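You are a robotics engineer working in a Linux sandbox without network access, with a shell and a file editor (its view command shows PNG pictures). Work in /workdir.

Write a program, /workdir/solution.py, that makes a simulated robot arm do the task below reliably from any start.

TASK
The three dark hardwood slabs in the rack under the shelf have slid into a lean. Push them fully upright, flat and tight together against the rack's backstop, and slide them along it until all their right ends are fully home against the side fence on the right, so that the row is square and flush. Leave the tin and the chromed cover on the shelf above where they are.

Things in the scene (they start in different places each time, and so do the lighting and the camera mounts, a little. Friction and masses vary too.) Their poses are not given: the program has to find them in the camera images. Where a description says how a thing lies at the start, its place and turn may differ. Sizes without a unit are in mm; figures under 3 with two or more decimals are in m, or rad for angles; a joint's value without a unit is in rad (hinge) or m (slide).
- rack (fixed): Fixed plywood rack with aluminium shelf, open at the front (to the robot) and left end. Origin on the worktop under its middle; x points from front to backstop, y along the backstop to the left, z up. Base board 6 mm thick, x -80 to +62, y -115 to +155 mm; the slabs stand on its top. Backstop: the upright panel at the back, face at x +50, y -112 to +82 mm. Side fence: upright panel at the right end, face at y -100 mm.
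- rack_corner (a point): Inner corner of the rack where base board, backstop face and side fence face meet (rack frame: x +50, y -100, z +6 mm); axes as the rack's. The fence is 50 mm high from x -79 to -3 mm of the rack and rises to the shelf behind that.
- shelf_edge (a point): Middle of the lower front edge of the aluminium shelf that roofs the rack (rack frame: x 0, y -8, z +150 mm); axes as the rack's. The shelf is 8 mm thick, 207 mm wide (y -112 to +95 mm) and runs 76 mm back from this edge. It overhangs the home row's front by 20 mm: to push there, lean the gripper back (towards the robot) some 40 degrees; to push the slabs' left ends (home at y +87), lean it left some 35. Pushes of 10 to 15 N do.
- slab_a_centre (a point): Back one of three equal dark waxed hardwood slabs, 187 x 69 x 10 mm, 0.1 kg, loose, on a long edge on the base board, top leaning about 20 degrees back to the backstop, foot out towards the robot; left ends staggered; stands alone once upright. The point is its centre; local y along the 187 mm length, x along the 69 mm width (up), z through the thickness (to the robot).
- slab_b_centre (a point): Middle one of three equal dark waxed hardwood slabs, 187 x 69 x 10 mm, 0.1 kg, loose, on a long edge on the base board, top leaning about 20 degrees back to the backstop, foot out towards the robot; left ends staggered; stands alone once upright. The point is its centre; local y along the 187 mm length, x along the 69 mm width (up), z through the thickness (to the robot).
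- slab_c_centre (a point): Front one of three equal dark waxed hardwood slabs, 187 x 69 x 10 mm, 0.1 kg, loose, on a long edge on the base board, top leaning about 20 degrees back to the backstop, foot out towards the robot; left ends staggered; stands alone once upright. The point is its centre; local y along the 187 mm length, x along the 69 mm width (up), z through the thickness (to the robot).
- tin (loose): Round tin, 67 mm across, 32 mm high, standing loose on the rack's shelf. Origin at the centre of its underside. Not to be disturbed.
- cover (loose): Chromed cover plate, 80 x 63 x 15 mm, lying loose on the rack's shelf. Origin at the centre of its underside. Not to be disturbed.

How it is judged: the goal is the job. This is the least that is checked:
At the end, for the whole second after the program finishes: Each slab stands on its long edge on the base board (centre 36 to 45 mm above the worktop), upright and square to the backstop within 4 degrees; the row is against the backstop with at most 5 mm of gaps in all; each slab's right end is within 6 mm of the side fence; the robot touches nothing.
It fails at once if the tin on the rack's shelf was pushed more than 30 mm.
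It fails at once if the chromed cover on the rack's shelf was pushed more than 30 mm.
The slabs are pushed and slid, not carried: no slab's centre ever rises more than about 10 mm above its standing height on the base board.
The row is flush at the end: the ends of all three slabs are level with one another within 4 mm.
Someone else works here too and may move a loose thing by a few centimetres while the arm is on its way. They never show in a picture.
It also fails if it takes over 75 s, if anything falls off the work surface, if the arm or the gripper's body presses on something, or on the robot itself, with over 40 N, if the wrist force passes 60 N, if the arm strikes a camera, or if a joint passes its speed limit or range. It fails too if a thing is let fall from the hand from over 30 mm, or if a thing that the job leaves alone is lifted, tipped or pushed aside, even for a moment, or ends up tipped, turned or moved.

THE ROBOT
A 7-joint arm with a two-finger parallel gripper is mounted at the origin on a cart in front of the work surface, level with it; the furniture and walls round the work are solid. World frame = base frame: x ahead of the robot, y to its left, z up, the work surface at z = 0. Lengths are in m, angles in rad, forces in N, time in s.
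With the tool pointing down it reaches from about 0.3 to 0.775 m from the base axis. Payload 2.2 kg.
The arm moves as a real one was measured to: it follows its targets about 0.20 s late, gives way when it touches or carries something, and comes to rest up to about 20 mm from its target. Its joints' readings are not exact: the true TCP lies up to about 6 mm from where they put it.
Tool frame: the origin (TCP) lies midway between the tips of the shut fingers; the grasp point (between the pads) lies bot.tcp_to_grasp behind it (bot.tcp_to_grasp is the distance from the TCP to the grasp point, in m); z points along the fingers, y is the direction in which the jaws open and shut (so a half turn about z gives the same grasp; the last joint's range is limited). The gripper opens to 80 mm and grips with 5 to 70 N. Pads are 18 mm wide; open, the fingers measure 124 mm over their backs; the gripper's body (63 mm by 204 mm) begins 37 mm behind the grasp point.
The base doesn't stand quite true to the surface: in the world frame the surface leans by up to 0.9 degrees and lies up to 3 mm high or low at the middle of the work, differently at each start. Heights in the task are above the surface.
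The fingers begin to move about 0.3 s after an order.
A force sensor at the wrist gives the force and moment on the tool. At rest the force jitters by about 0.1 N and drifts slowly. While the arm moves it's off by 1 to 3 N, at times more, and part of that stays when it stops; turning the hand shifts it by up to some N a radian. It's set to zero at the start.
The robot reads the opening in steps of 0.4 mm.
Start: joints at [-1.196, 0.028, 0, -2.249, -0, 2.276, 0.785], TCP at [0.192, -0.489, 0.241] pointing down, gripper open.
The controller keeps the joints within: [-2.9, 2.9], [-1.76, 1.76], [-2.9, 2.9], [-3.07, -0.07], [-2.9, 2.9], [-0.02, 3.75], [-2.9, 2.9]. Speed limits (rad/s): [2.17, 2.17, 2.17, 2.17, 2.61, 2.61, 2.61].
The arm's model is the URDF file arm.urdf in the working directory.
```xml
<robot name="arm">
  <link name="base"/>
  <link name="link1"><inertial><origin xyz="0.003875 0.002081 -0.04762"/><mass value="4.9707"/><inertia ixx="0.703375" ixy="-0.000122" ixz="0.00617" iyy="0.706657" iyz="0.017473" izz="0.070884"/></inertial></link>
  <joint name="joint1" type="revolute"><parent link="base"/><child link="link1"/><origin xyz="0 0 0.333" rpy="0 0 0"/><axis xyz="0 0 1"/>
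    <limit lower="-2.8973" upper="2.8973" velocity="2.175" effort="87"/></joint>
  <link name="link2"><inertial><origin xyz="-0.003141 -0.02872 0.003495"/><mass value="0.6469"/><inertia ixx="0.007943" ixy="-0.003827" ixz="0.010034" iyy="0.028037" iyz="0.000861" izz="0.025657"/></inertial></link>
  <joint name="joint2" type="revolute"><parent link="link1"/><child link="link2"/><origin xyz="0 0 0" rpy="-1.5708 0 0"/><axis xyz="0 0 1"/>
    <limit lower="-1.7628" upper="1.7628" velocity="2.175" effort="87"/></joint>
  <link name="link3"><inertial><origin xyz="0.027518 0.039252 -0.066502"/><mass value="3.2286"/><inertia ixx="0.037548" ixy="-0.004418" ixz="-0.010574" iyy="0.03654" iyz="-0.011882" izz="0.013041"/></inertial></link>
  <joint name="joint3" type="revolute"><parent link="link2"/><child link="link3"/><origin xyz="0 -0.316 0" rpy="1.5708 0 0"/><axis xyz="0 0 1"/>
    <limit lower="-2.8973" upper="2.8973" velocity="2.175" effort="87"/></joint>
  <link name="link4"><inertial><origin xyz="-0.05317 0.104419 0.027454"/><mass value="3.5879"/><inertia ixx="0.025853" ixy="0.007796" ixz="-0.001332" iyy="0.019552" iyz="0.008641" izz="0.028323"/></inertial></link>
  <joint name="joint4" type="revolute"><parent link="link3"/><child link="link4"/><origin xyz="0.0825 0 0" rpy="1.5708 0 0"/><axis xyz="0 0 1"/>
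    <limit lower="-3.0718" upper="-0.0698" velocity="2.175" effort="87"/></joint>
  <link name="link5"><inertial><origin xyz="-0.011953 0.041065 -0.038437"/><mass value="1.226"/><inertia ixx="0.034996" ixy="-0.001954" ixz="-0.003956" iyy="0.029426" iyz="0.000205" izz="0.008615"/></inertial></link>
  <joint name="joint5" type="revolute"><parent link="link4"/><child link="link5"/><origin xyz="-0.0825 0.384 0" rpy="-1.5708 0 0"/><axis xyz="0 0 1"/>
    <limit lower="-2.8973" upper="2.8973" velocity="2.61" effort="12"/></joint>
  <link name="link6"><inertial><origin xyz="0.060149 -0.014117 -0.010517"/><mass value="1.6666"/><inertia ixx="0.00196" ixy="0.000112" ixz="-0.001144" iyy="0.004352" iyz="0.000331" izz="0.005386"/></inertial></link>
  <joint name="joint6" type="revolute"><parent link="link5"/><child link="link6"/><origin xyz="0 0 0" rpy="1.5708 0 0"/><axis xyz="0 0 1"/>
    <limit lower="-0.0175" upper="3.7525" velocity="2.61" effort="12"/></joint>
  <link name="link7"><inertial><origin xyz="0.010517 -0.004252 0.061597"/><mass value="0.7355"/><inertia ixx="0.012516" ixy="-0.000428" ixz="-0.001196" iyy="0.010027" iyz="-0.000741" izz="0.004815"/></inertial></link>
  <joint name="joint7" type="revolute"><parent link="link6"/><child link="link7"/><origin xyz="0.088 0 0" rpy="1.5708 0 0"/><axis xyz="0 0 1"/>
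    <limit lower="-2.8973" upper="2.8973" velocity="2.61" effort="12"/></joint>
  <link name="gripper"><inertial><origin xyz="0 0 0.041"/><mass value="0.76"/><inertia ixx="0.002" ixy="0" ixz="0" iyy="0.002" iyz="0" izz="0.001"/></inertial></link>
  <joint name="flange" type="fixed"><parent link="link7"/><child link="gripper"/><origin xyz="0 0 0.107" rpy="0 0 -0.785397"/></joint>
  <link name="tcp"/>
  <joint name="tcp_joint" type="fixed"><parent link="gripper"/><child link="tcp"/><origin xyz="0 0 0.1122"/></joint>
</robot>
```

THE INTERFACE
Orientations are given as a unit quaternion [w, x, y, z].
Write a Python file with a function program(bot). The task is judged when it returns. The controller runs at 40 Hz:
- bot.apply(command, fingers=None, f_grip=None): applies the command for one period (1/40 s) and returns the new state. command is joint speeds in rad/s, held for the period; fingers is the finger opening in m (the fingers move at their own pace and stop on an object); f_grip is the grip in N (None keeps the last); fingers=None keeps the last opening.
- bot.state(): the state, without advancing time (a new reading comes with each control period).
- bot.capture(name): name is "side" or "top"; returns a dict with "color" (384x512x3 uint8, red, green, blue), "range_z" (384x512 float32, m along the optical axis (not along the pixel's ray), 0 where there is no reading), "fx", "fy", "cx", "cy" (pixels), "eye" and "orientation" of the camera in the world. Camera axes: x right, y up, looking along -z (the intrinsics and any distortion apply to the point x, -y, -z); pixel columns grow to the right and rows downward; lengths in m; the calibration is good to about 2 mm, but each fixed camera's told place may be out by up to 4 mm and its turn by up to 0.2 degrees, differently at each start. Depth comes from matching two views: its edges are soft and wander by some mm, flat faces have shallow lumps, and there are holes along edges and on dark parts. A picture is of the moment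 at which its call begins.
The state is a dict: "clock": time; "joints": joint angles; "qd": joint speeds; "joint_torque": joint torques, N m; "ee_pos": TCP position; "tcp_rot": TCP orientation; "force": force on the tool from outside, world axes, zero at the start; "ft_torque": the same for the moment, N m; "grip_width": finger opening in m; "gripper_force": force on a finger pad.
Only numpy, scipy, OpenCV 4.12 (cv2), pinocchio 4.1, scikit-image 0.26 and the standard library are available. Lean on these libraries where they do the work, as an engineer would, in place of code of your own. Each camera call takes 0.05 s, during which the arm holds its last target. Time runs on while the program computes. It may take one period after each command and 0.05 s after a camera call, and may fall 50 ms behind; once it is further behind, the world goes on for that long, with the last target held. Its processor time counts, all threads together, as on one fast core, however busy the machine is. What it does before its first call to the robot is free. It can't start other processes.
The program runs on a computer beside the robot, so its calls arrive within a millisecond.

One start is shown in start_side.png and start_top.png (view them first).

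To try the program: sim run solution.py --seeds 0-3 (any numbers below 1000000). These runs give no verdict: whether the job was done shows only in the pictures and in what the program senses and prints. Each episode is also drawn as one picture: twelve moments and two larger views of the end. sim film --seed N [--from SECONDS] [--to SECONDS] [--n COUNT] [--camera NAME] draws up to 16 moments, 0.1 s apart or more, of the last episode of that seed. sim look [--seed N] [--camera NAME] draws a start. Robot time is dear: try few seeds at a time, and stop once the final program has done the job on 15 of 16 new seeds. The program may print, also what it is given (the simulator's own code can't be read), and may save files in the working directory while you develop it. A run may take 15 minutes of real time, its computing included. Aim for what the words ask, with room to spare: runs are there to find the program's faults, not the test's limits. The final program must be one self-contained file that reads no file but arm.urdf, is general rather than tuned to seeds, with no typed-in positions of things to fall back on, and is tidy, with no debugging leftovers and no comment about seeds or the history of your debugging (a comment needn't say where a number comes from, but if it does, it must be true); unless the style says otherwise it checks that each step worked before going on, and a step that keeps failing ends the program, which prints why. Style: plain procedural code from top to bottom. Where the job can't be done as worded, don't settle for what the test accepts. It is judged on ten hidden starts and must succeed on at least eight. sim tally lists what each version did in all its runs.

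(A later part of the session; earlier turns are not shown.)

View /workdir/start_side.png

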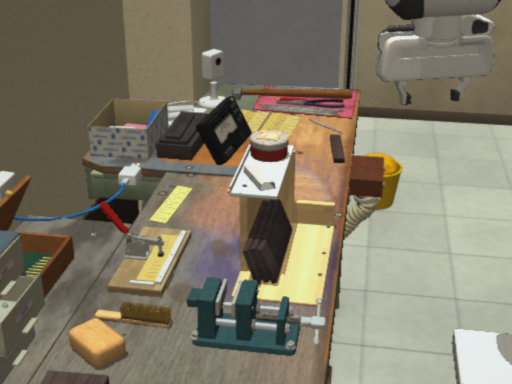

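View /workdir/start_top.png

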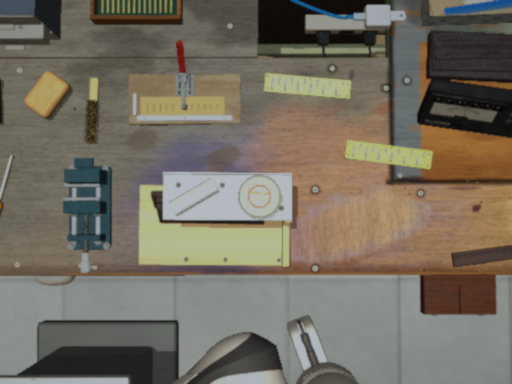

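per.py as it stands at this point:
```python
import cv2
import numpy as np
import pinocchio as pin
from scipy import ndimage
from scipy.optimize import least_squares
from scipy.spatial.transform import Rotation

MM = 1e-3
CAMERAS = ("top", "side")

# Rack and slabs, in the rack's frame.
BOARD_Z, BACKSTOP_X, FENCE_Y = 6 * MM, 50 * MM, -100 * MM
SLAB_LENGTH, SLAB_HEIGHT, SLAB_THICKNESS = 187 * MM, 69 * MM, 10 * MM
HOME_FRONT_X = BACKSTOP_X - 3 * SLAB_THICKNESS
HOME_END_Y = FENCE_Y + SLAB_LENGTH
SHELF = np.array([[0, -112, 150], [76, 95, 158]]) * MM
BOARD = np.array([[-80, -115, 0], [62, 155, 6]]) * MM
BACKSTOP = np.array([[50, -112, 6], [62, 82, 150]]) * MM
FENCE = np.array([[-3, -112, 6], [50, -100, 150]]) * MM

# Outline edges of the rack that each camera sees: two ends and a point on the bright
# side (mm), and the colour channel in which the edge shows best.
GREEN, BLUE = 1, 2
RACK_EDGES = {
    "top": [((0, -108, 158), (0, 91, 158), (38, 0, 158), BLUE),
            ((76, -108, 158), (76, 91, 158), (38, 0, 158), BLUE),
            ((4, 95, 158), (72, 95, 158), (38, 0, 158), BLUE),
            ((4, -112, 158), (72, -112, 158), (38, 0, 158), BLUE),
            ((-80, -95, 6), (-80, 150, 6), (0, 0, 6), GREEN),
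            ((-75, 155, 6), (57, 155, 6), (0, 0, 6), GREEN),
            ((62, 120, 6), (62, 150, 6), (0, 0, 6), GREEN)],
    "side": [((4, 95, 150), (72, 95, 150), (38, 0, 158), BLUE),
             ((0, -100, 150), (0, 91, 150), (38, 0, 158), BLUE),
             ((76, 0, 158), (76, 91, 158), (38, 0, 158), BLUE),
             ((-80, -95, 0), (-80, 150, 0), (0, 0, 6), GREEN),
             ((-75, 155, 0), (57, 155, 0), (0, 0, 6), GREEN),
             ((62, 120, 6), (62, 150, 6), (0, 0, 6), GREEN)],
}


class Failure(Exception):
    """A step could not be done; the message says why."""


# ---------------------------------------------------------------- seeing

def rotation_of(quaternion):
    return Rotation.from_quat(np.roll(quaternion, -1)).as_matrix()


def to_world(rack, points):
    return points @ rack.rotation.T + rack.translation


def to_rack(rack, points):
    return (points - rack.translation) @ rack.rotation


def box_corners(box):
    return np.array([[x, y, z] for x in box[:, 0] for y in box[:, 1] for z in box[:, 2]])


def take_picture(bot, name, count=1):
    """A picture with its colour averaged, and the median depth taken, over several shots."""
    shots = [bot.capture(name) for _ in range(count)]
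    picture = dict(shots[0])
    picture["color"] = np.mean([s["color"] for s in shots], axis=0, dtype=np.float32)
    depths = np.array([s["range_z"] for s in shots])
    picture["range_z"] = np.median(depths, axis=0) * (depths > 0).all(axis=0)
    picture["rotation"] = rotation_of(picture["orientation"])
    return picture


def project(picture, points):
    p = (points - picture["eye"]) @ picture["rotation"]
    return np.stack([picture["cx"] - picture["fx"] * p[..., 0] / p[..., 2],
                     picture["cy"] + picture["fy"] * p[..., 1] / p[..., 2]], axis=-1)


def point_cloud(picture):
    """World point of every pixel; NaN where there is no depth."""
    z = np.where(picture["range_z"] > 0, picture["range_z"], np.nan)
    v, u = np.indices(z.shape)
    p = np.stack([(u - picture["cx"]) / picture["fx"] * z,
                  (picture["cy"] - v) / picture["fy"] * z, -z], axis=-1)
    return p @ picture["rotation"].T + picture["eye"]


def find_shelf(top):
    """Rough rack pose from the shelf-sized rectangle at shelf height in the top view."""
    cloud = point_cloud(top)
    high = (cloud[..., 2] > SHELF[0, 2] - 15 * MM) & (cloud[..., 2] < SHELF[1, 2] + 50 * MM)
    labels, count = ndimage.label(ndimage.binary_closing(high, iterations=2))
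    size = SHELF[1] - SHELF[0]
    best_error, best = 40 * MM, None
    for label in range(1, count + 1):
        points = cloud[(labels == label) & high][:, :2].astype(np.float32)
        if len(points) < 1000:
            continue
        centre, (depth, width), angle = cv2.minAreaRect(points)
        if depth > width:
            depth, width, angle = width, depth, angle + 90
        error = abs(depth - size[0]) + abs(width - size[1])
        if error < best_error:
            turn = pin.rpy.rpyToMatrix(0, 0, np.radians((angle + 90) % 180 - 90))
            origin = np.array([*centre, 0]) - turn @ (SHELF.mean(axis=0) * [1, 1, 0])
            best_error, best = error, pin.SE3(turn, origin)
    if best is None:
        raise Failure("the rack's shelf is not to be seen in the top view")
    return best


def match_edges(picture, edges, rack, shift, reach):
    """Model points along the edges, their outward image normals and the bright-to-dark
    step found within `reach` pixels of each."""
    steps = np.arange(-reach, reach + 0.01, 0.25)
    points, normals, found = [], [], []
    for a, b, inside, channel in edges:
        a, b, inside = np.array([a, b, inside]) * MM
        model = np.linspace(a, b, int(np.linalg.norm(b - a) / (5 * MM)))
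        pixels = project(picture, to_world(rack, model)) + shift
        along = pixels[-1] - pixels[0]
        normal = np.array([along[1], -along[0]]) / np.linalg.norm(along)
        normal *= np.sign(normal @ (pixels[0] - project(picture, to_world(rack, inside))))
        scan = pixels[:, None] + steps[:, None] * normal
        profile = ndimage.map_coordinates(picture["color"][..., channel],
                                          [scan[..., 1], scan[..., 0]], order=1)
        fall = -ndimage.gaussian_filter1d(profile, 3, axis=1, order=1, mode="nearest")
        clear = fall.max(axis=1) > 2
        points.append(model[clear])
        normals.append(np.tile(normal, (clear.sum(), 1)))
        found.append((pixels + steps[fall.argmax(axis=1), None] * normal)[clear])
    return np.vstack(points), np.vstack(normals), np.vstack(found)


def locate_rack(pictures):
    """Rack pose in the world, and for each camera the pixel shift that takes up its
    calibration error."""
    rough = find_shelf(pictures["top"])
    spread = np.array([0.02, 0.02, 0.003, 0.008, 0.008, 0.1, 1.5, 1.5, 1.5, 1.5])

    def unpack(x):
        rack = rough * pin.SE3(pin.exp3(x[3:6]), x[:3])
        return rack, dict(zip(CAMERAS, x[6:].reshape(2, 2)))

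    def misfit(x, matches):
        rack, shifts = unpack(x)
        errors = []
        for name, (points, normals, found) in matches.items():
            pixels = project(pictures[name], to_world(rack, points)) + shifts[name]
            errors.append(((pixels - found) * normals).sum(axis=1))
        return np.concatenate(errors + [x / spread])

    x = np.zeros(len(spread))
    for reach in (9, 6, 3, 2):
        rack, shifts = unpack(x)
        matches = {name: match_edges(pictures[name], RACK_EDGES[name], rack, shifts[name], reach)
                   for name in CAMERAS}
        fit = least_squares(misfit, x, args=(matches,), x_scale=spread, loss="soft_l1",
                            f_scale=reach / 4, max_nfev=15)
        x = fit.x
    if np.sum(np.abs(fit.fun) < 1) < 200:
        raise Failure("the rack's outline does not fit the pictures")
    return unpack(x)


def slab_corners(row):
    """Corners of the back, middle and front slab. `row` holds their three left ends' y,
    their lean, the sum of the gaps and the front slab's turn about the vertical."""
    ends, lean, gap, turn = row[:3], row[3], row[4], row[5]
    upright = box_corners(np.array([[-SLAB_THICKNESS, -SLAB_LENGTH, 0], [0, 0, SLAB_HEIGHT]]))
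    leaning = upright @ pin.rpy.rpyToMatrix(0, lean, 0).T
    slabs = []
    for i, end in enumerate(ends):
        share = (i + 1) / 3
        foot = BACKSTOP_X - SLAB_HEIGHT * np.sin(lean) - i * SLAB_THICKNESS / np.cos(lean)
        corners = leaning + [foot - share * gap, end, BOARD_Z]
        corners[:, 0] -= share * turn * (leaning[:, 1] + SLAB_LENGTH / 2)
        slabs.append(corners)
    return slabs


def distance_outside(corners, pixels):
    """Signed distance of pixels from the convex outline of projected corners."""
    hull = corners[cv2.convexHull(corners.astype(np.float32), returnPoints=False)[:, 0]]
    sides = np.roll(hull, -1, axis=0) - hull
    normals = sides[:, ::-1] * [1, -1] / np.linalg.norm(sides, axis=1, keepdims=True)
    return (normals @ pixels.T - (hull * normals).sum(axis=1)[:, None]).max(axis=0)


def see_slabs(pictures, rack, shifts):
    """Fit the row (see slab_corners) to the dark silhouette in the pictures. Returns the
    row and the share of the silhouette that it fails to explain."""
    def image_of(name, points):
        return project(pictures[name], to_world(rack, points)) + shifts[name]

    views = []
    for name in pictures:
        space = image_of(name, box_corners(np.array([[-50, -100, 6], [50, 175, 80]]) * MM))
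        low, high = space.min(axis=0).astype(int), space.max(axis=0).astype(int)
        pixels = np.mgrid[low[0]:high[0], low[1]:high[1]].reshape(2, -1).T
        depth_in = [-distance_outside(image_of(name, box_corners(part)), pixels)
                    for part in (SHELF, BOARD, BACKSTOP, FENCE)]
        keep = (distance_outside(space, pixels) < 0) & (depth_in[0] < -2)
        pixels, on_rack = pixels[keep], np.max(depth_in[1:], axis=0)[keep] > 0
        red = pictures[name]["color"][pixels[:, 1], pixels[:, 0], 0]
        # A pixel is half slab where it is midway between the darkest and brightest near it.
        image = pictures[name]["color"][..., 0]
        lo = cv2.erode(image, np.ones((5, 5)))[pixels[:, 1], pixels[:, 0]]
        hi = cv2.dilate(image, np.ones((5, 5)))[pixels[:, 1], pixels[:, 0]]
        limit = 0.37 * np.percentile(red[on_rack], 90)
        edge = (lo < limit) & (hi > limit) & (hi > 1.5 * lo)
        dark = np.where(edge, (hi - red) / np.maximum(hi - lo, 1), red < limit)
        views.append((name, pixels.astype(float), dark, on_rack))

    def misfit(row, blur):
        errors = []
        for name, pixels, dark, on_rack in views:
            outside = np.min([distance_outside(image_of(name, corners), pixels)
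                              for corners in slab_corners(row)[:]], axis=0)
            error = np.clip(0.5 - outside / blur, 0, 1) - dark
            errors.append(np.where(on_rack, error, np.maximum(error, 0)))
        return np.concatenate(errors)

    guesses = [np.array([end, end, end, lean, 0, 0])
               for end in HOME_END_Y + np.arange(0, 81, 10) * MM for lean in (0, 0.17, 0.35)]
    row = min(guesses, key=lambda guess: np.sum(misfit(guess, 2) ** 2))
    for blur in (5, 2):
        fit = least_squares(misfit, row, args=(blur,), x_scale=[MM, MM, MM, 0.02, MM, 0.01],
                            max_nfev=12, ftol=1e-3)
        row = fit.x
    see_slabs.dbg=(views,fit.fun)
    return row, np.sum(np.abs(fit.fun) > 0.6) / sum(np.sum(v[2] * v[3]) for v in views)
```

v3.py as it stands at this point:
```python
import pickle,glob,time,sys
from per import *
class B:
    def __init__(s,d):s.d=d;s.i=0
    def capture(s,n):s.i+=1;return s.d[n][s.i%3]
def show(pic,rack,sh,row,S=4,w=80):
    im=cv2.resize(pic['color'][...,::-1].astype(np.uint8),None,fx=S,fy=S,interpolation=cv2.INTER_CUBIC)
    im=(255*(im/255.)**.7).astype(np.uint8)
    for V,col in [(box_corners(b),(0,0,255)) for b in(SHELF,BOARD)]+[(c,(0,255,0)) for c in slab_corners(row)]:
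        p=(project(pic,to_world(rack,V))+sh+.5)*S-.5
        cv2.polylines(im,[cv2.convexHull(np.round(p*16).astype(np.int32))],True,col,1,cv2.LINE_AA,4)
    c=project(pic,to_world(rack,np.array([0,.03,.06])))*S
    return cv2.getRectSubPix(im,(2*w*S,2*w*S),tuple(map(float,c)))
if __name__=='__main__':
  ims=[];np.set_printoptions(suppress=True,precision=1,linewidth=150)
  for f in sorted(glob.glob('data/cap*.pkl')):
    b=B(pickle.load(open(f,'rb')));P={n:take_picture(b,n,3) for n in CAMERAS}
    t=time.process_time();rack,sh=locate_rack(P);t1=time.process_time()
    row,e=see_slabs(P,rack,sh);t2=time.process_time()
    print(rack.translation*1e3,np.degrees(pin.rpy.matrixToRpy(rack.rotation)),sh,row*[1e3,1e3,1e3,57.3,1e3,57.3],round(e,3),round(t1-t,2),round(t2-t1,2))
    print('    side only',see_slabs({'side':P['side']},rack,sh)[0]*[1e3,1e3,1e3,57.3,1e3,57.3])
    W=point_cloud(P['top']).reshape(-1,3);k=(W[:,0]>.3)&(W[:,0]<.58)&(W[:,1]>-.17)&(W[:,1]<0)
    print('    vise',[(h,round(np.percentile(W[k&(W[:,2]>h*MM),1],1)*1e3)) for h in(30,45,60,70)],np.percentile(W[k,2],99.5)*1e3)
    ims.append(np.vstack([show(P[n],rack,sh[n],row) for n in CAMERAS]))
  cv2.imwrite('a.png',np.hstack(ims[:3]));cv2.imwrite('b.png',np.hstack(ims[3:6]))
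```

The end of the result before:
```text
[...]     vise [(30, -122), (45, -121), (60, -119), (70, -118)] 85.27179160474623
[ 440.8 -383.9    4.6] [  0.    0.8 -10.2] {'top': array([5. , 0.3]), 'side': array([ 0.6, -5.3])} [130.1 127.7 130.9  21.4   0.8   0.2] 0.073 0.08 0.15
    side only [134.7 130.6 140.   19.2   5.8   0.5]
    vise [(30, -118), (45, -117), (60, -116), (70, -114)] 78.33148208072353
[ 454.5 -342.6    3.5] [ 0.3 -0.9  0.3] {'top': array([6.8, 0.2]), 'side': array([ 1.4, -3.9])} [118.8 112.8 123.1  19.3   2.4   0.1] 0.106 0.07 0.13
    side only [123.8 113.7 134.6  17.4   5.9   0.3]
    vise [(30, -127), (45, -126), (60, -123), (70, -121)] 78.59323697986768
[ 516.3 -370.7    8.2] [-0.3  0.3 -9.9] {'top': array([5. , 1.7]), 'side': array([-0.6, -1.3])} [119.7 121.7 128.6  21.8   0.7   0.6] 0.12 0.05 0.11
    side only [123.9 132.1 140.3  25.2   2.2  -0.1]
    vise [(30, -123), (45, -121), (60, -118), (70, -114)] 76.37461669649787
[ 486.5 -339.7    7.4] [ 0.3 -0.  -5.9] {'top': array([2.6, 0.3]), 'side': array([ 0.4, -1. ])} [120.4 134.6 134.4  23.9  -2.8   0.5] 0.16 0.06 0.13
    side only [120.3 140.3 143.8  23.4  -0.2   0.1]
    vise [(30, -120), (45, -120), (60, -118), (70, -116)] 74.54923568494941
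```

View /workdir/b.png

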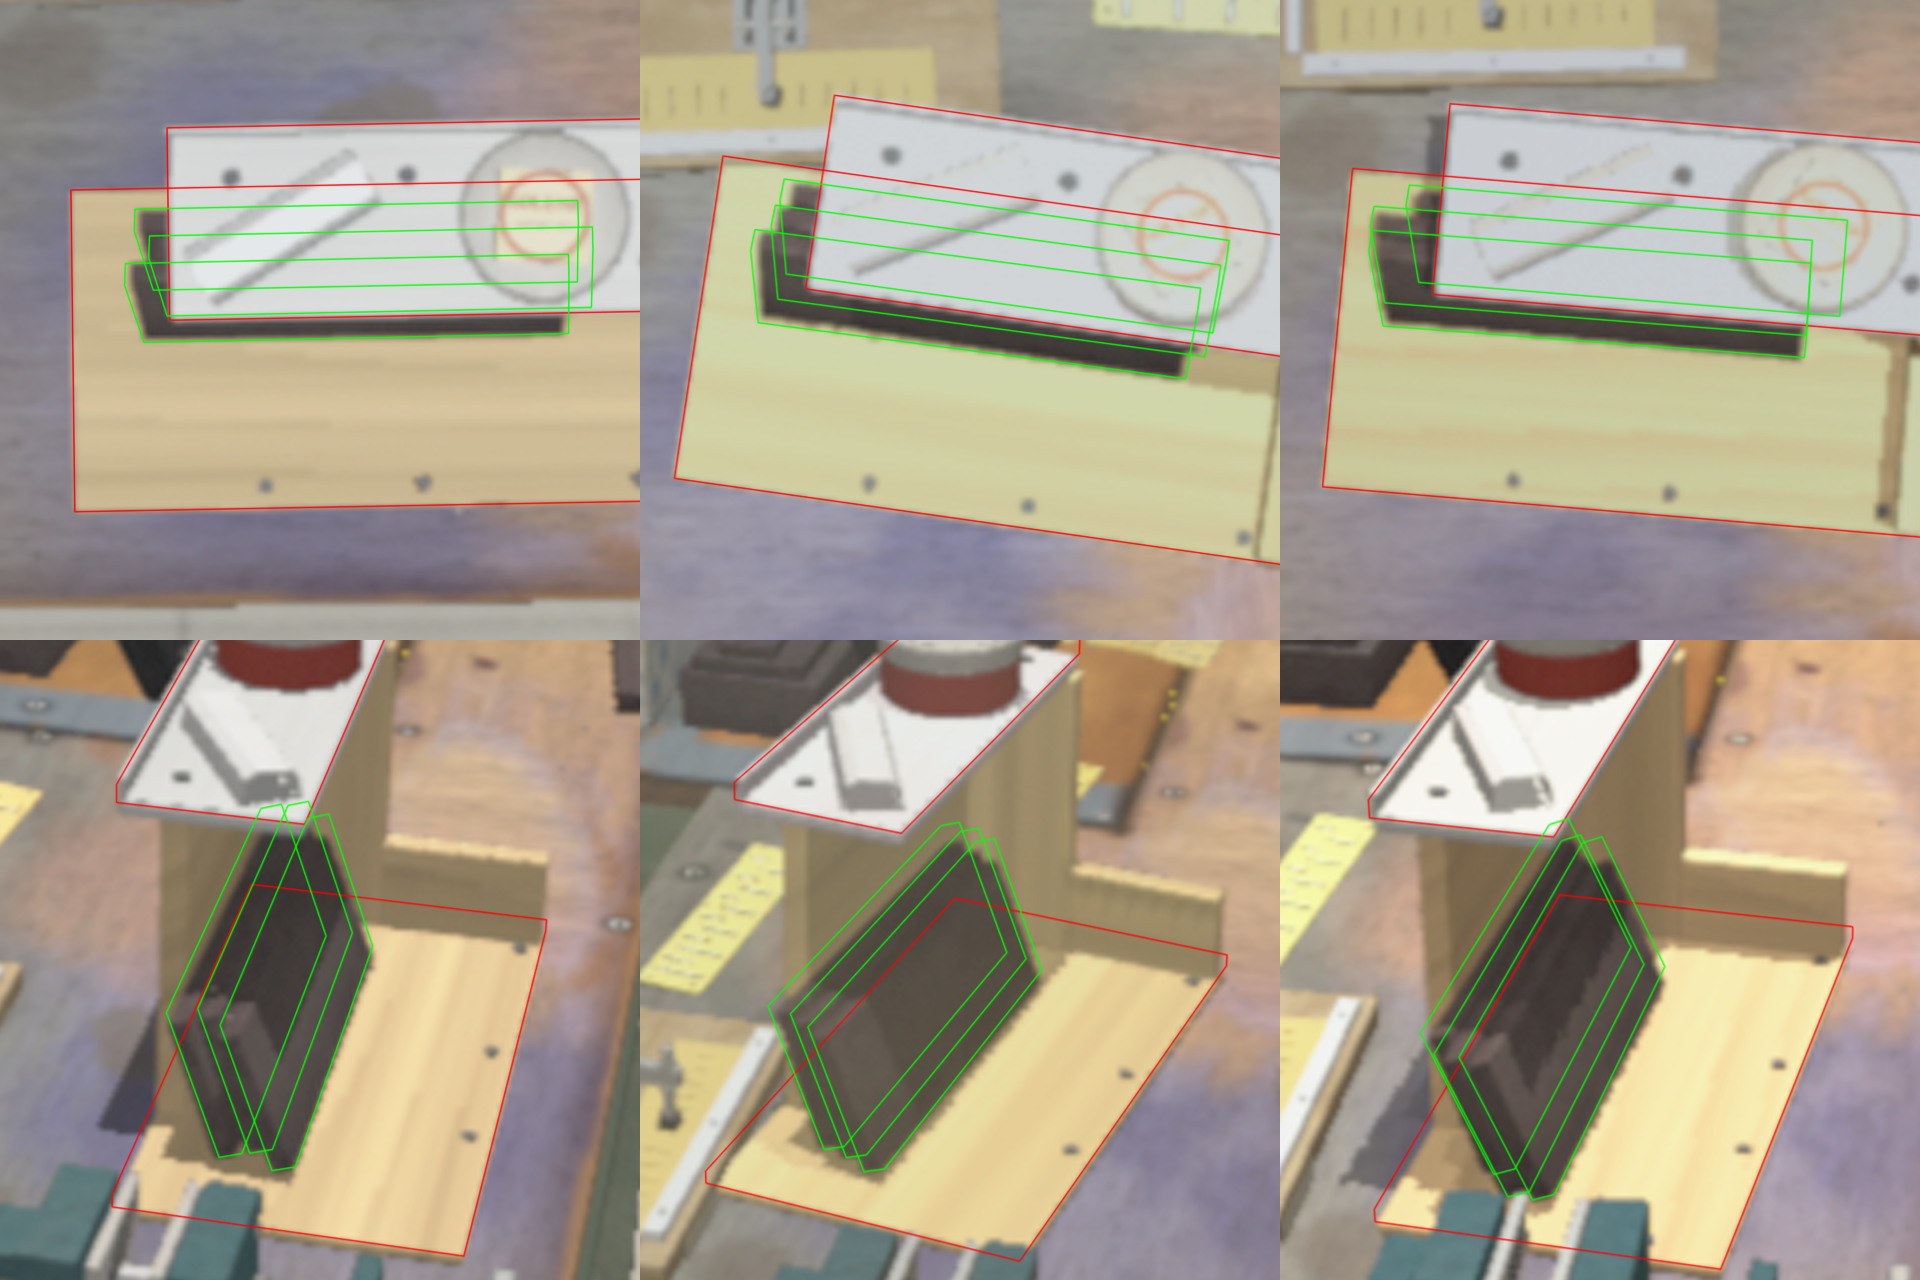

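```bash
cd /workdir; cat > v4.py <<'E'
from v3 import *
ims=[]
for f in sorted(glob.glob('data/cap*.pkl')):
    b=B(pickle.load(open(f,'rb')));c=take_picture(b,'side',3)['color'][120:320,190:350]
    R,G,Bl=c.transpose(2,0,1)
    g=lambda a:np.dstack([np.clip(a,0,255)]*3)
    ims.append(np.vstack([c[...,::-1],g(128+2*(Bl-.8*R)),g((G-Bl)*4+40),g(G*2)]))
cv2.imwrite('a.png',cv2.resize(np.hstack(ims).astype(np.uint8),None,fx=2,fy=2,interpolation=cv2.INTER_NEAREST))
c=take_picture(b,'side',3)['color'].astype(int)
print(c[215,200:275:2].T)
E
python v4.py
```

View /workdir/a.png

```text
[[181 158 118 118 115  92  88  86  84  86  89  89  70  39  38  32  33  36
   33  33  36  36  32  33  33  32  30  46  73 100 104 106 111 114 118 123
  123 123]
 [139 120  92  93  90  72  69  67  66  67  69  70  54  31  31  26  27  30
   28  27  29  29  27  27  27  26  25  37  58  78  80  83  87  89  93  96
   97  96]
 [116  97  61  61  59  48  45  44  44  44  46  45  38  29  29  25  26  28
   26  26  27  27  24  25  25  24  23  35  44  52  53  54  57  59  60  62
   62  62]]
```

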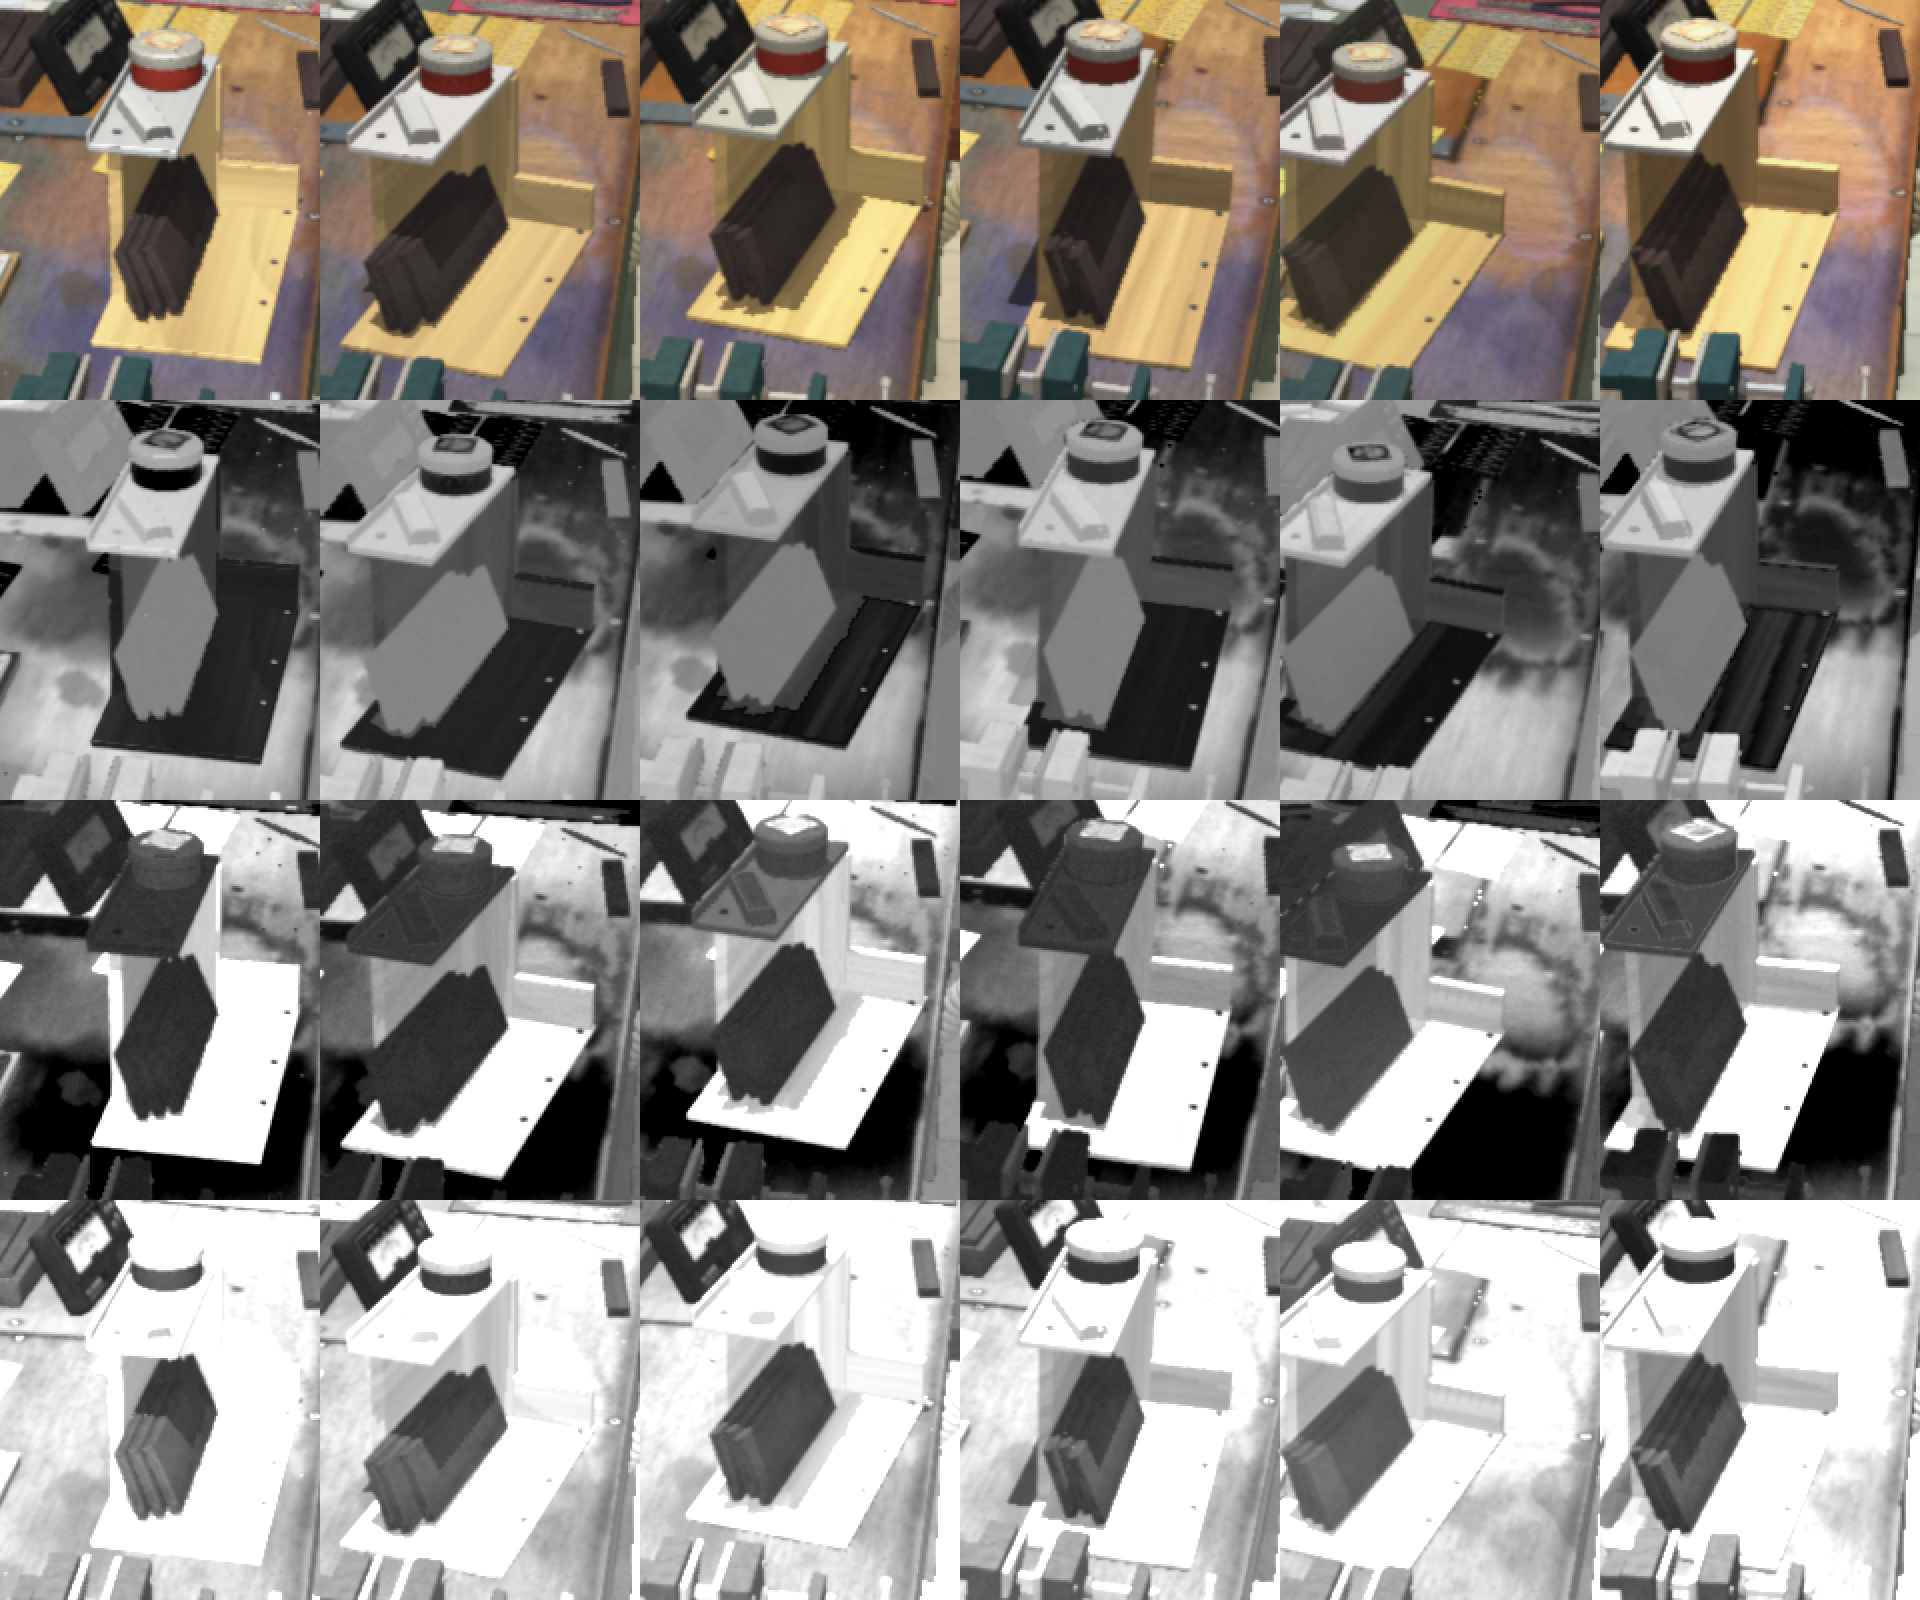

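```bash
cd /workdir; python - <<'E'
s=open('per.py').read()
a=s.index('# Outline edges');b=s.index('class Failure')
s=s[:a]+'''# Outline edges of the rack that each camera sees: two ends and a point on the inner side (mm),
# and the mix of red, green and blue in which that side is the brighter.
PALE, YELLOW, NOT_YELLOW = (0, 0, 0.5), (0, 1, -1), (0, -1, 1)
RACK_EDGES = {
    "top": [((0, -90, 158), (0, 91, 158), (38, 0, 158), PALE),
            ((76, -108, 162), (76, 91, 162), (38, 0, 158), PALE),
            ((4, 95, 158), (72, 95, 158), (38, 0, 158), PALE),
            ((4, -112, 158), (72, -112, 158), (38, 0, 158), PALE),
            ((-80, -95, 6), (-80, 150, 6), (0, 0, 6), YELLOW),
            ((-75, 155, 6), (57, 155, 6), (0, 0, 6), YELLOW),
            ((62, 120, 6), (62, 150, 6), (0, 0, 6), YELLOW)],
    "side": [((4, 95, 150), (50, 95, 150), (38, 0, 158), NOT_YELLOW),
             ((0, -100, 150), (0, 91, 150), (38, 0, 158), NOT_YELLOW),
             ((62, 82, 15), (62, 82, 110), (0, 82, 60), YELLOW),
             ((-80, -60, 0), (-80, 150, 0), (0, 0, 6), YELLOW),
             ((-75, 155, 0), (57, 155, 0), (0, 0, 6), YELLOW),
             ((62, 100, 6), (62, 150, 6), (0, 0, 6), YELLOW)],
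}


'''+s[b:]
s=s.replace('inside, channel in','inside, mix in').replace('picture["color"][..., channel]','picture["color"] @ mix')
s=s.replace('clear = fall.max(axis=1) > 2','clear = (fall.max(axis=1) > 1) & ~hidden[tuple(pixels.round().astype(int).T[::-1])]')
s=s.replace('''    points, normals, found = [], [], []
''','''    hidden = hidden_pixels(picture, rack)
    points, normals, found = [], [], []
''')
s=s.replace('''def match_edges''','''def hidden_pixels(picture, rack):
    """Where something that stands clear of the rack, or the arm, may be in the way."""
    cloud = to_rack(rack, picture["cloud"])
    beside = (cloud[..., 1] > BOARD[1, 1] + 30 * MM) & (cloud[..., 2] > 30 * MM)
    above = cloud[..., 2] > SHELF[1, 2] + 60 * MM
    return ndimage.binary_dilation(beside | above, iterations=5)


def match_edges''')
s=s.replace('''    return picture

''','''    picture["cloud"] = point_cloud(picture)
    return picture

''',1).replace('cloud = point_cloud(top)','cloud = top["cloud"]')
a=s.index('        keep = (dist');b=s.index('        views.append')
s=s[:a]+'''        keep = (distance_outside(space, pixels) < 0) & (depth_in[0] < -2)
        keep &= ~hidden_pixels(pictures[name], rack)[pixels[:, 1], pixels[:, 0]]
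        pixels, on_rack = pixels[keep], np.max(depth_in[1:], axis=0)[keep] > 1.5
        at = pixels[:, 1], pixels[:, 0]
        # Plywood is yellow even in shadow and the slabs are not; edge pixels lie in between.
        yellow = (pictures[name]["color"] @ YELLOW).astype(np.float32)
        green = pictures[name]["color"][..., 1][at]
        yellow -= np.median(yellow[at][on_rack & (green < np.percentile(green[on_rack], 3))])
        least = cv2.erode(yellow, np.ones((3, 3)))[at]
        most = cv2.dilate(yellow, np.ones((5, 5)))[at]
        dark = np.where(most < 12, 1, np.clip(1 - yellow[at] / np.maximum(most, 12), 0, 1))
        dark *= least < np.maximum(8, 0.25 * most)
'''+s[b:]
s=s.replace('slab_corners(row)[:]','slab_corners(row)')
open('per.py','w').write(s)
E
OMP_NUM_THREADS=1 OPENBLAS_NUM_THREADS=1 python v3.py | grep -v vise
```

View /workdir/b.png

```text
[ 446.5 -394.7    1.8] [ 0.5 -0.1 -2.6] {'top': array([-2.3,  0.5]), 'side': array([-1.3,  5.6])} [121.  113.5 109.   17.5   3.8  -0.4] 0.012 0.24 0.14
    side only [122.9 112.4 113.3  17.8   4.   -0.3]
[ 459.8 -382.7    4.8] [  0.1   0.3 -11.2] {'top': array([-4.2, -1.2]), 'side': array([0.2, 5.9])} [129.8 129.6 110.2  17.6   3.2  -0.5] 0.025 0.17 0.17
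    side only [132.9 132.6 114.4  21.    0.9  -1.3]
[ 442.2 -401.3    0.4] [ -0.3   0.8 -10.2] {'top': array([-5.6,  1.5]), 'side': array([0.1, 0.1])} [128.  121.7 127.8  21.5  -0.8  -0.3] 0.026 0.2 0.11
    side only [131.5 121.8 129.2  23.2  -2.5  -0.8]
[ 454.7 -354.1    0.1] [ 0.1 -0.7  0.3] {'top': array([-0.2,  0.5]), 'side': array([0.4, 0.3])} [116.9 104.9 121.4  18.8   2.   -0.1] 0.012 0.17 0.15
    side only [118.8 105.2 123.2  18.7   2.3   0.1]
[ 517.2 -387.9    0.4] [ -0.7   0.5 -10. ] {'top': array([-5.6,  2.7]), 'side': array([-1.6,  1.8])} [116.9 119.8 127.2  21.3  -0.6   0. ] 0.028 0.15 0.11
    side only [118.9 123.8 131.9  24.6  -1.9  -0.6]
[ 487.8 -353.5   -0.1] [ 0.2  0.1 -5.8] {'top': array([-6.1,  1.2]), 'side': array([-0.,  2.])} [117.8 132.4 132.9  20.4   0.2   0. ] 0.016 0.14 0.11
    side only [119.8 138.6 141.4  19.6   2.3  -0.6]
```

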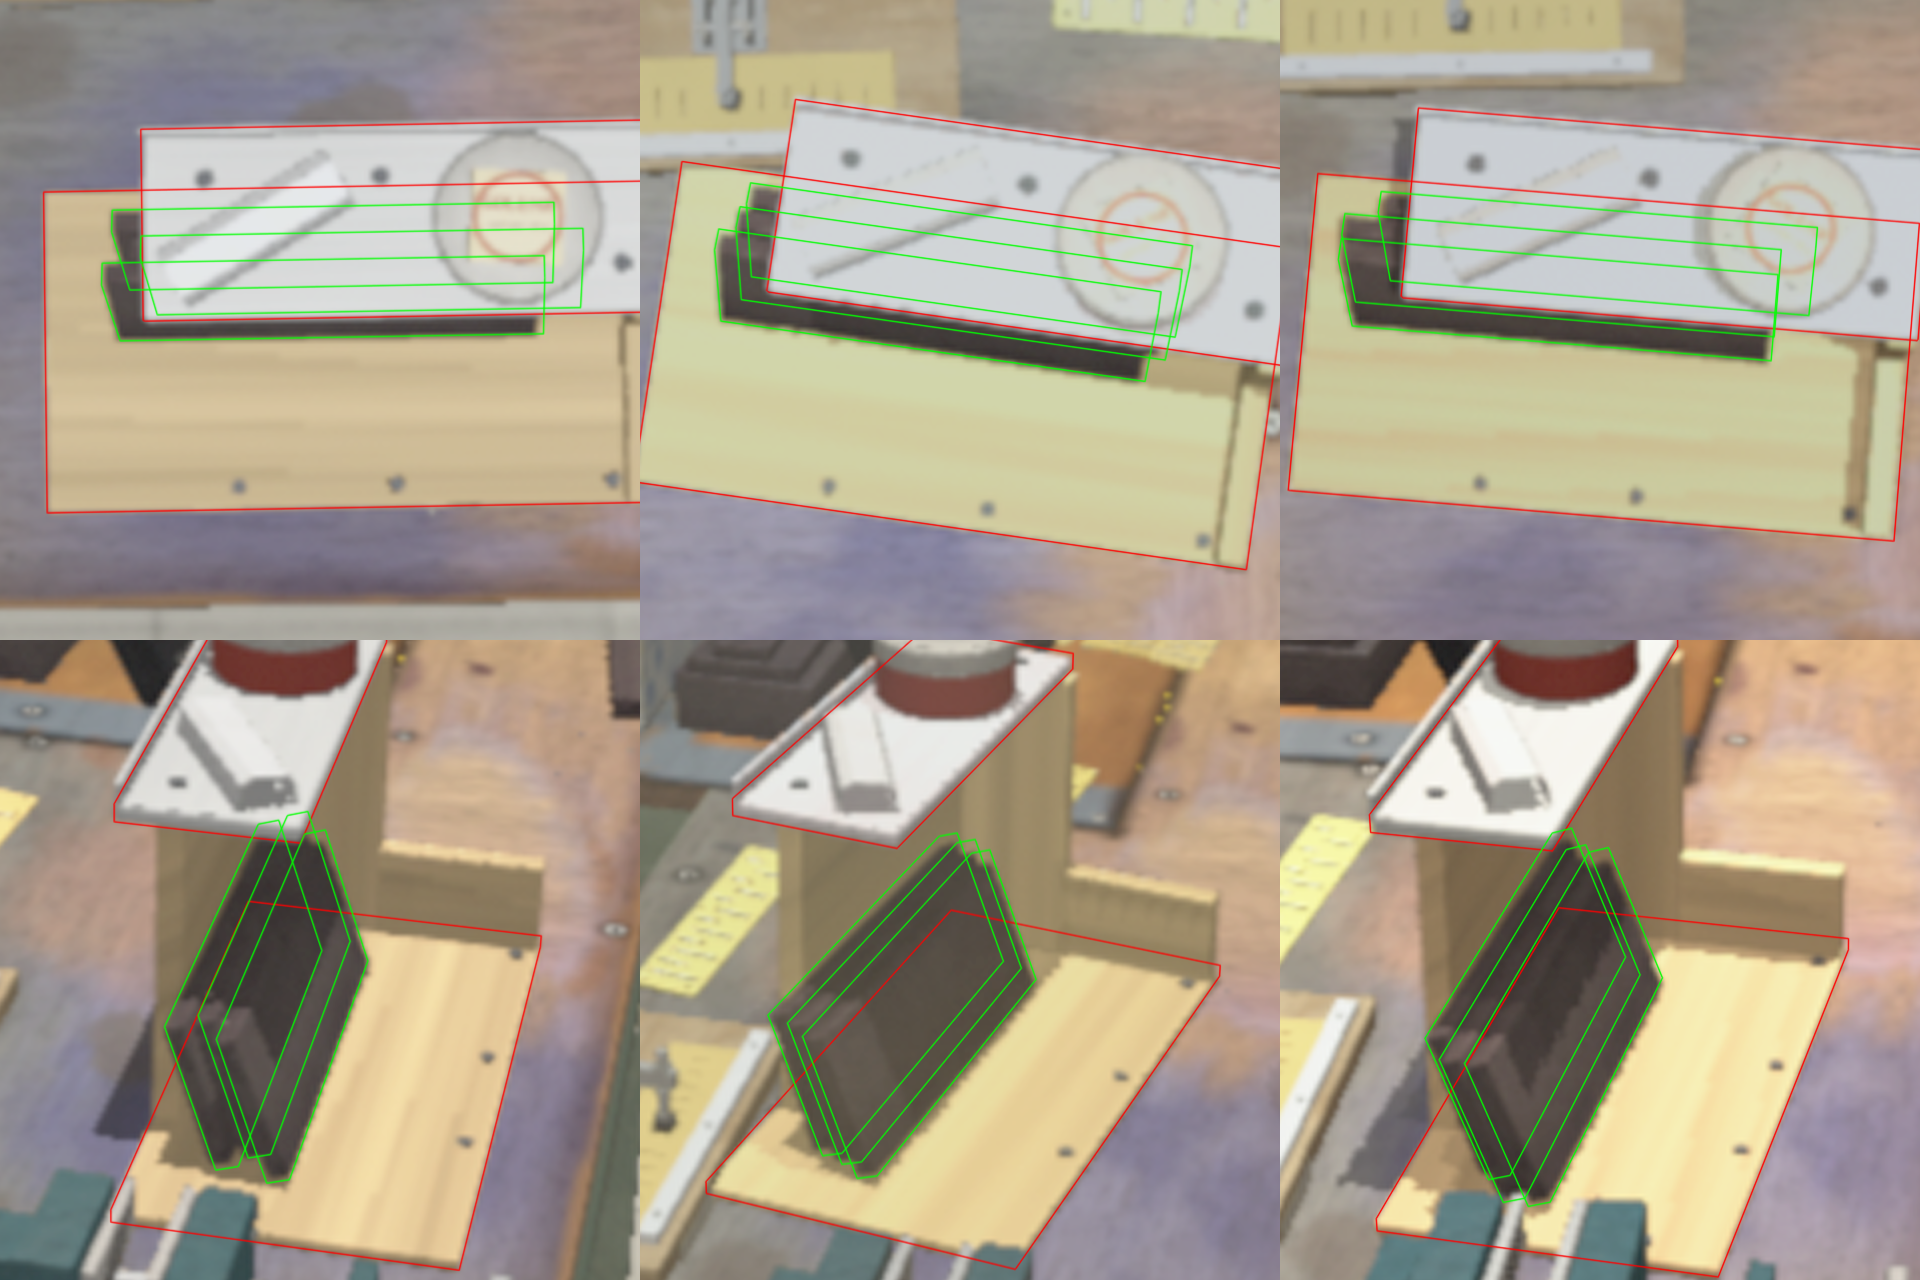

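```bash
cd /workdir; python - <<'E'
s=open('per.py').read()
s=s.replace('''def misfit(x, matches):''','''def misfit(x, matches, scale):''')
s=s.replace('''        return np.concatenate(errors + [x / spread])''','''        return np.concatenate([0.4 * scale * np.arctan(np.concatenate(errors) / scale), x / spread])''')
s=s.replace('''args=(matches,), x_scale=spread, loss="soft_l1",
                            f_scale=reach / 4, max_nfev=15)''','''args=(matches, reach / 2), x_scale=spread, max_nfev=15)''')
s=s.replace('np.abs(fit.fun) < 1)','np.abs(fit.fun) < 0.3)').replace('0.02, 0.02, 0.003, 0.008, 0.008, 0.1, 1.5, 1.5, 1.5, 1.5','0.02, 0.02, 0.002, 0.008, 0.008, 0.1, 1.5, 1.5, 1.5, 1.5')
s=s.replace('dark *= least < np.maximum(8, 0.25 * most)','dark *= (least < np.maximum(8, 0.25 * most)) & ((most >= 12) | (green < 110))')
open('per.py','w').write(s)
E
OMP_NUM_THREADS=1 OPENBLAS_NUM_THREADS=1 python v3.py | grep -v vise
cat > mot.py <<'E'


# ---------------------------------------------------------------- moving

def start_arm(bot, rack):
    """The arm's running record. `point` and `turn` are the wanted TCP pose in the rack's frame."""
    state = bot.state()
    arm = SimpleNamespace(bot=bot, rack=rack, state=state, joints=np.array(state["joints"]),
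                          trim=np.zeros(6), opening=None, force_zero=np.array(state["force"]))
    arm.point, arm.turn = tcp_pose(arm)
    arm.wanted = deque([(arm.point, arm.turn)] * LAG_STEPS, maxlen=LAG_STEPS)
    return arm


def tcp_pose(arm):
    return (to_rack(arm.rack, arm.state["ee_pos"]),
            arm.rack.rotation.T @ rotation_of(arm.state["tcp_rot"]))


def tool_force(arm):
    return (arm.state["force"] - arm.force_zero) @ arm.rack.rotation


def step(arm, point, turn, yielding=None):
    """One control period towards a pose. What the arm lags behind the pose is integrated into a
    trim, except along `yielding`."""
    at, facing = tcp_pose(arm)
    due_point, due_turn = arm.wanted[0]
    error = np.concatenate([due_point - at, pin.log3(due_turn @ facing.T)])
    if yielding is not None:
        error[:3] -= yielding * (yielding @ error[:3])
    arm.trim = np.clip(arm.trim + TRIM_GAIN * DT * error, -TRIM_LIMIT, TRIM_LIMIT)
    arm.point, arm.turn = point, turn
    arm.wanted.append((point, turn))

    goal = arm.rack * pin.SE3(pin.exp3(arm.trim[3:]) @ turn, point + arm.trim[:3])
    jacobian = pin.computeFrameJacobian(MODEL, DATA, arm.joints, TCP, pin.LOCAL_WORLD_ALIGNED)
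    now = pin.updateFramePlacement(MODEL, DATA, TCP)
    twist = np.concatenate([goal.translation - now.translation,
                            pin.log3(goal.rotation @ now.rotation.T)])
    inverse = np.linalg.pinv(jacobian)
    speed = inverse @ twist / DT
    speed /= max(1, np.abs(speed).max() / JOINT_SPEED)
    arm.joints = arm.joints + speed * DT
    arm.state = arm.bot.apply(speed, fingers=arm.opening)
    LOG.append(np.r_[arm.state["clock"], point, tcp_pose(arm)[0], tool_force(arm), arm.trim, error[3:], arm.state["joints"], arm.joints])


def hold(arm, seconds, yielding=None):
    for _ in range(round(seconds / DT)):
        step(arm, arm.point, arm.turn, yielding)


def move(arm, point, turn=None, speed=0.2, guard=15, yielding=None):
    """Straight move with a smooth start and stop, given up if the hand runs into something."""
    start, start_turn = arm.point, arm.turn
    way = np.asarray(point) - start
    swing = np.zeros(3) if turn is None else pin.log3(turn @ start_turn.T)
    seconds = max(0.5, 1.5 * np.linalg.norm(way) / speed, 1.5 * np.linalg.norm(swing) / TURN_SPEED)
    for t in np.linspace(0, 1, int(seconds / DT) + 1)[1:]:
        share = (1 - np.cos(np.pi * t)) / 2
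        step(arm, start + share * way, pin.exp3(share * swing) @ start_turn, yielding)
        if np.linalg.norm(tool_force(arm)) > guard:
            raise Failure("the hand ran into something")


def push(arm, pose_at, direction, start, limit, force):
    hold(arm, 0.8)
    arm.force_zero = np.array(arm.state["force"])
    s = start
    while True:
        f = -tool_force(arm) @ direction
        if f > force: break
        s += DT * 0.02 * np.clip(1 - (f-3) / force, 0.3, 1)
        if s > limit: raise Failure("no resistance")
        step(arm, *pose_at(s), direction)
    hold(arm, 0.5, direction)
    at = tcp_pose(arm)[0]
    print("pushed", arm.state["clock"], at*1e3, arm.point*1e3, tool_force(arm))
    move(arm, at - direction * 15 * MM, speed=0.04, guard=30, yielding=direction)
    return at


def look(arm, shifts, tag=""):
    hold(arm, 0.3)
    pictures = {name: take_picture(arm.bot, name, 2) for name in CAMERAS}
    row, bad = see_slabs(pictures, arm.rack, shifts)
    print("see", round(arm.state["clock"],1), row*[1e3,1e3,1e3,57.3,1e3,57.3], round(bad,3))
    PICS.append(pictures)
    return row


def hand_turn(lean_back, lean_left, yaw):
    down = pin.rpy.rpyToMatrix(np.pi, 0, yaw)
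    return pin.rpy.rpyToMatrix(-lean_left, -lean_back, 0) @ down

LOG=[];PICS=[]
def program(bot):
    import pickle
    np.set_printoptions(suppress=True,precision=1,linewidth=150)
    pictures = {name: take_picture(bot, name, 3) for name in CAMERAS}
    rack, shifts = locate_rack(pictures)
    arm = start_arm(bot, rack)
    try:
        F = hand_turn(np.radians(45), 0, 0)
        X, Y = np.eye(3)[:2]
        park = np.array([-90, 25, 70]) * MM
        def front(row):
            y = np.clip(row[2] - SLAB_LENGTH / 2, 20*MM, 40*MM)
            x0 = slab_corners(row)[2][:,0].min() - 22*MM
            move(arm, [x0, y, 25*MM], F, 0.1)
            at = push(arm, lambda s: (np.array([s, y, 25*MM]), F), X, x0, 0.05, 12)
            arm.opening = 0.04
            move(arm, park, F, 0.1)
            return at
        arm.opening = 0.04
        move(arm, park + [-0.02, 0, 0.08], F)
        move(arm, park, F)
        row = look(arm, shifts)
        at = front(row)
        row = look(arm, shifts)
        xm = at[0] + 6.5*MM + 15*MM
        arm.opening = 7*MM
        E = hand_turn(0, np.radians(33), -np.pi/2)
        y0 = row[:3].max() + 22*MM
        move(arm, [-0.09, 0.15, 0.13], F)
        move(arm, [-0.09, 0.15, 0.13], E)
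        move(arm, [xm, max(y0,0.14), 0.11], E)
        move(arm, [xm, y0, 0.026], E, 0.08)
        push(arm, lambda s: (np.array([xm, -s, 26*MM]), E), -Y, -y0, -0.06, 10)
        move(arm, [xm, 0.14, 0.11], E,0.1)
        arm.opening = 0.04
        move(arm, [-0.09, 0.15, 0.13], E)
        move(arm, [-0.09, 0.15, 0.13], F)
        move(arm, park, F)
        row = look(arm, shifts)
        front(row)
        row = look(arm, shifts)
    finally:
        pickle.dump((np.array(LOG),[pictures]+PICS,rack.homogeneous,shifts),open('/workdir/data/run_%d.pkl'%(rack.translation[0]*1e4),'wb'))
E
cat > hdr.py <<'E'
from collections import deque
from types import SimpleNamespace
import numpy as np, pinocchio as pin
DT=1/40;LAG_STEPS=8;TRIM_GAIN=1.5;TRIM_LIMIT=np.array([.03]*3+[.1]*3);JOINT_SPEED=1.5;TURN_SPEED=1.0
MODEL=pin.buildModelFromUrdf("arm.urdf");DATA=MODEL.createData();TCP=MODEL.getFrameId("tcp")
E
cat hdr.py per.py mot.py > t1.py; sim run t1.py --seeds 2; ls pics data
```

```text
[ 446.6 -390.    -1.2] [ 0.3 -0.  -2.7] {'top': array([0.5, 0.5]), 'side': array([-0.6,  2. ])} [121.4 114.  109.7  17.6   3.6  -0.1] 0.019 0.27 0.26
    side only [123.8 113.7 116.3  17.7   4.2  -0. ]
[ 460.2 -375.6   -0.4] [  0.3   0.3 -11.2] {'top': array([-0.2, -1. ]), 'side': array([1.1, 1.3])} [130.  129.9 110.3  18.2   2.6  -0.4] 0.032 0.2 0.15
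    side only [132.1 132.6 115.7  20.6   1.5  -1.1]
[ 441.4 -393.8    1.4] [  0.    0.6 -10.1] {'top': array([-1.2,  0.7]), 'side': array([-0. , -1.4])} [127.8 121.5 127.9  21.4  -0.2  -0.4] 0.03 0.24 0.13
    side only [129.4 121.9 129.5  21.6  -0.5  -0.6]
[ 453.5 -353.9   -0.2] [ 0.1 -0.6  0.2] {'top': array([-0.1, -0. ]), 'side': array([-0.1,  0.1])} [116.9 104.8 121.4  18.6   2.   -0. ] 0.011 0.18 0.12
    side only [118.6 105.1 123.1  18.6   2.3   0.1]
[ 516.2 -378.7    0.6] [-0.2  0.4 -9.9] {'top': array([-0.3,  1.6]), 'side': array([-1.3, -0.6])} [116.7 119.7 127.2  22.   -1.    0. ] 0.033 0.24 0.17
    side only [118.6 123.5 131.5  25.4  -2.6  -0.5]
[ 486.5 -344.5    0.5] [ 0.3  0.1 -5.8] {'top': array([-0.8,  0.4]), 'side': array([-0. , -0.2])} [116.9 132.4 132.9  20.6   0.1   0.1] 0.022 0.27 0.14
    side only [118.2 136.8 140.5  19.9   1.9  -0.4]
seed 2: stopped at 17.97 s: the program stopped with an error, or used up its computing time (17.97 s, 0.33 s of it while the program computed)
  peaks (forces smoothed over 0.04 s; joint_speed as a share of its limit): {'wrist_N': 13.75, 'joint_speed': 0.58}
  printed:
    Traceback (most recent call last):
      File "/workdir/t1.py", line 378, in program
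        move(arm, [xm, y0, 0.026], E, 0.08)
        ~~~~^^^^^^^^^^^^^^^^^^^^^^^^^^^^^^^
      File "/workdir/t1.py", line 313, in move
        raise Failure("the hand ran into something")
    program.Failure: the hand ran into something
    see 3.4 [121.4 114.  109.7  17.6   3.7  -0.1] 0.018
    pushed 10.0417 [14.  19.1 24.4] [35.5 20.  25. ] [-12.4   0.8   5.4]
    see 13.2 [119.6 112.8 105.1  -1.1   0.5   0.9] 0.009
seed 2 drawn, picture: /workdir/pics/film_7_2.png
1 run
data:
cap1799221065864066206.pkl
cap1799221066054828306.pkl
cap1799221066217635849.pkl
cap1799221066362156860.pkl
cap1799221076509616707.pkl
cap1799221076566521079.pkl
run_4466.pkl

pics:
film_7_2.png
```

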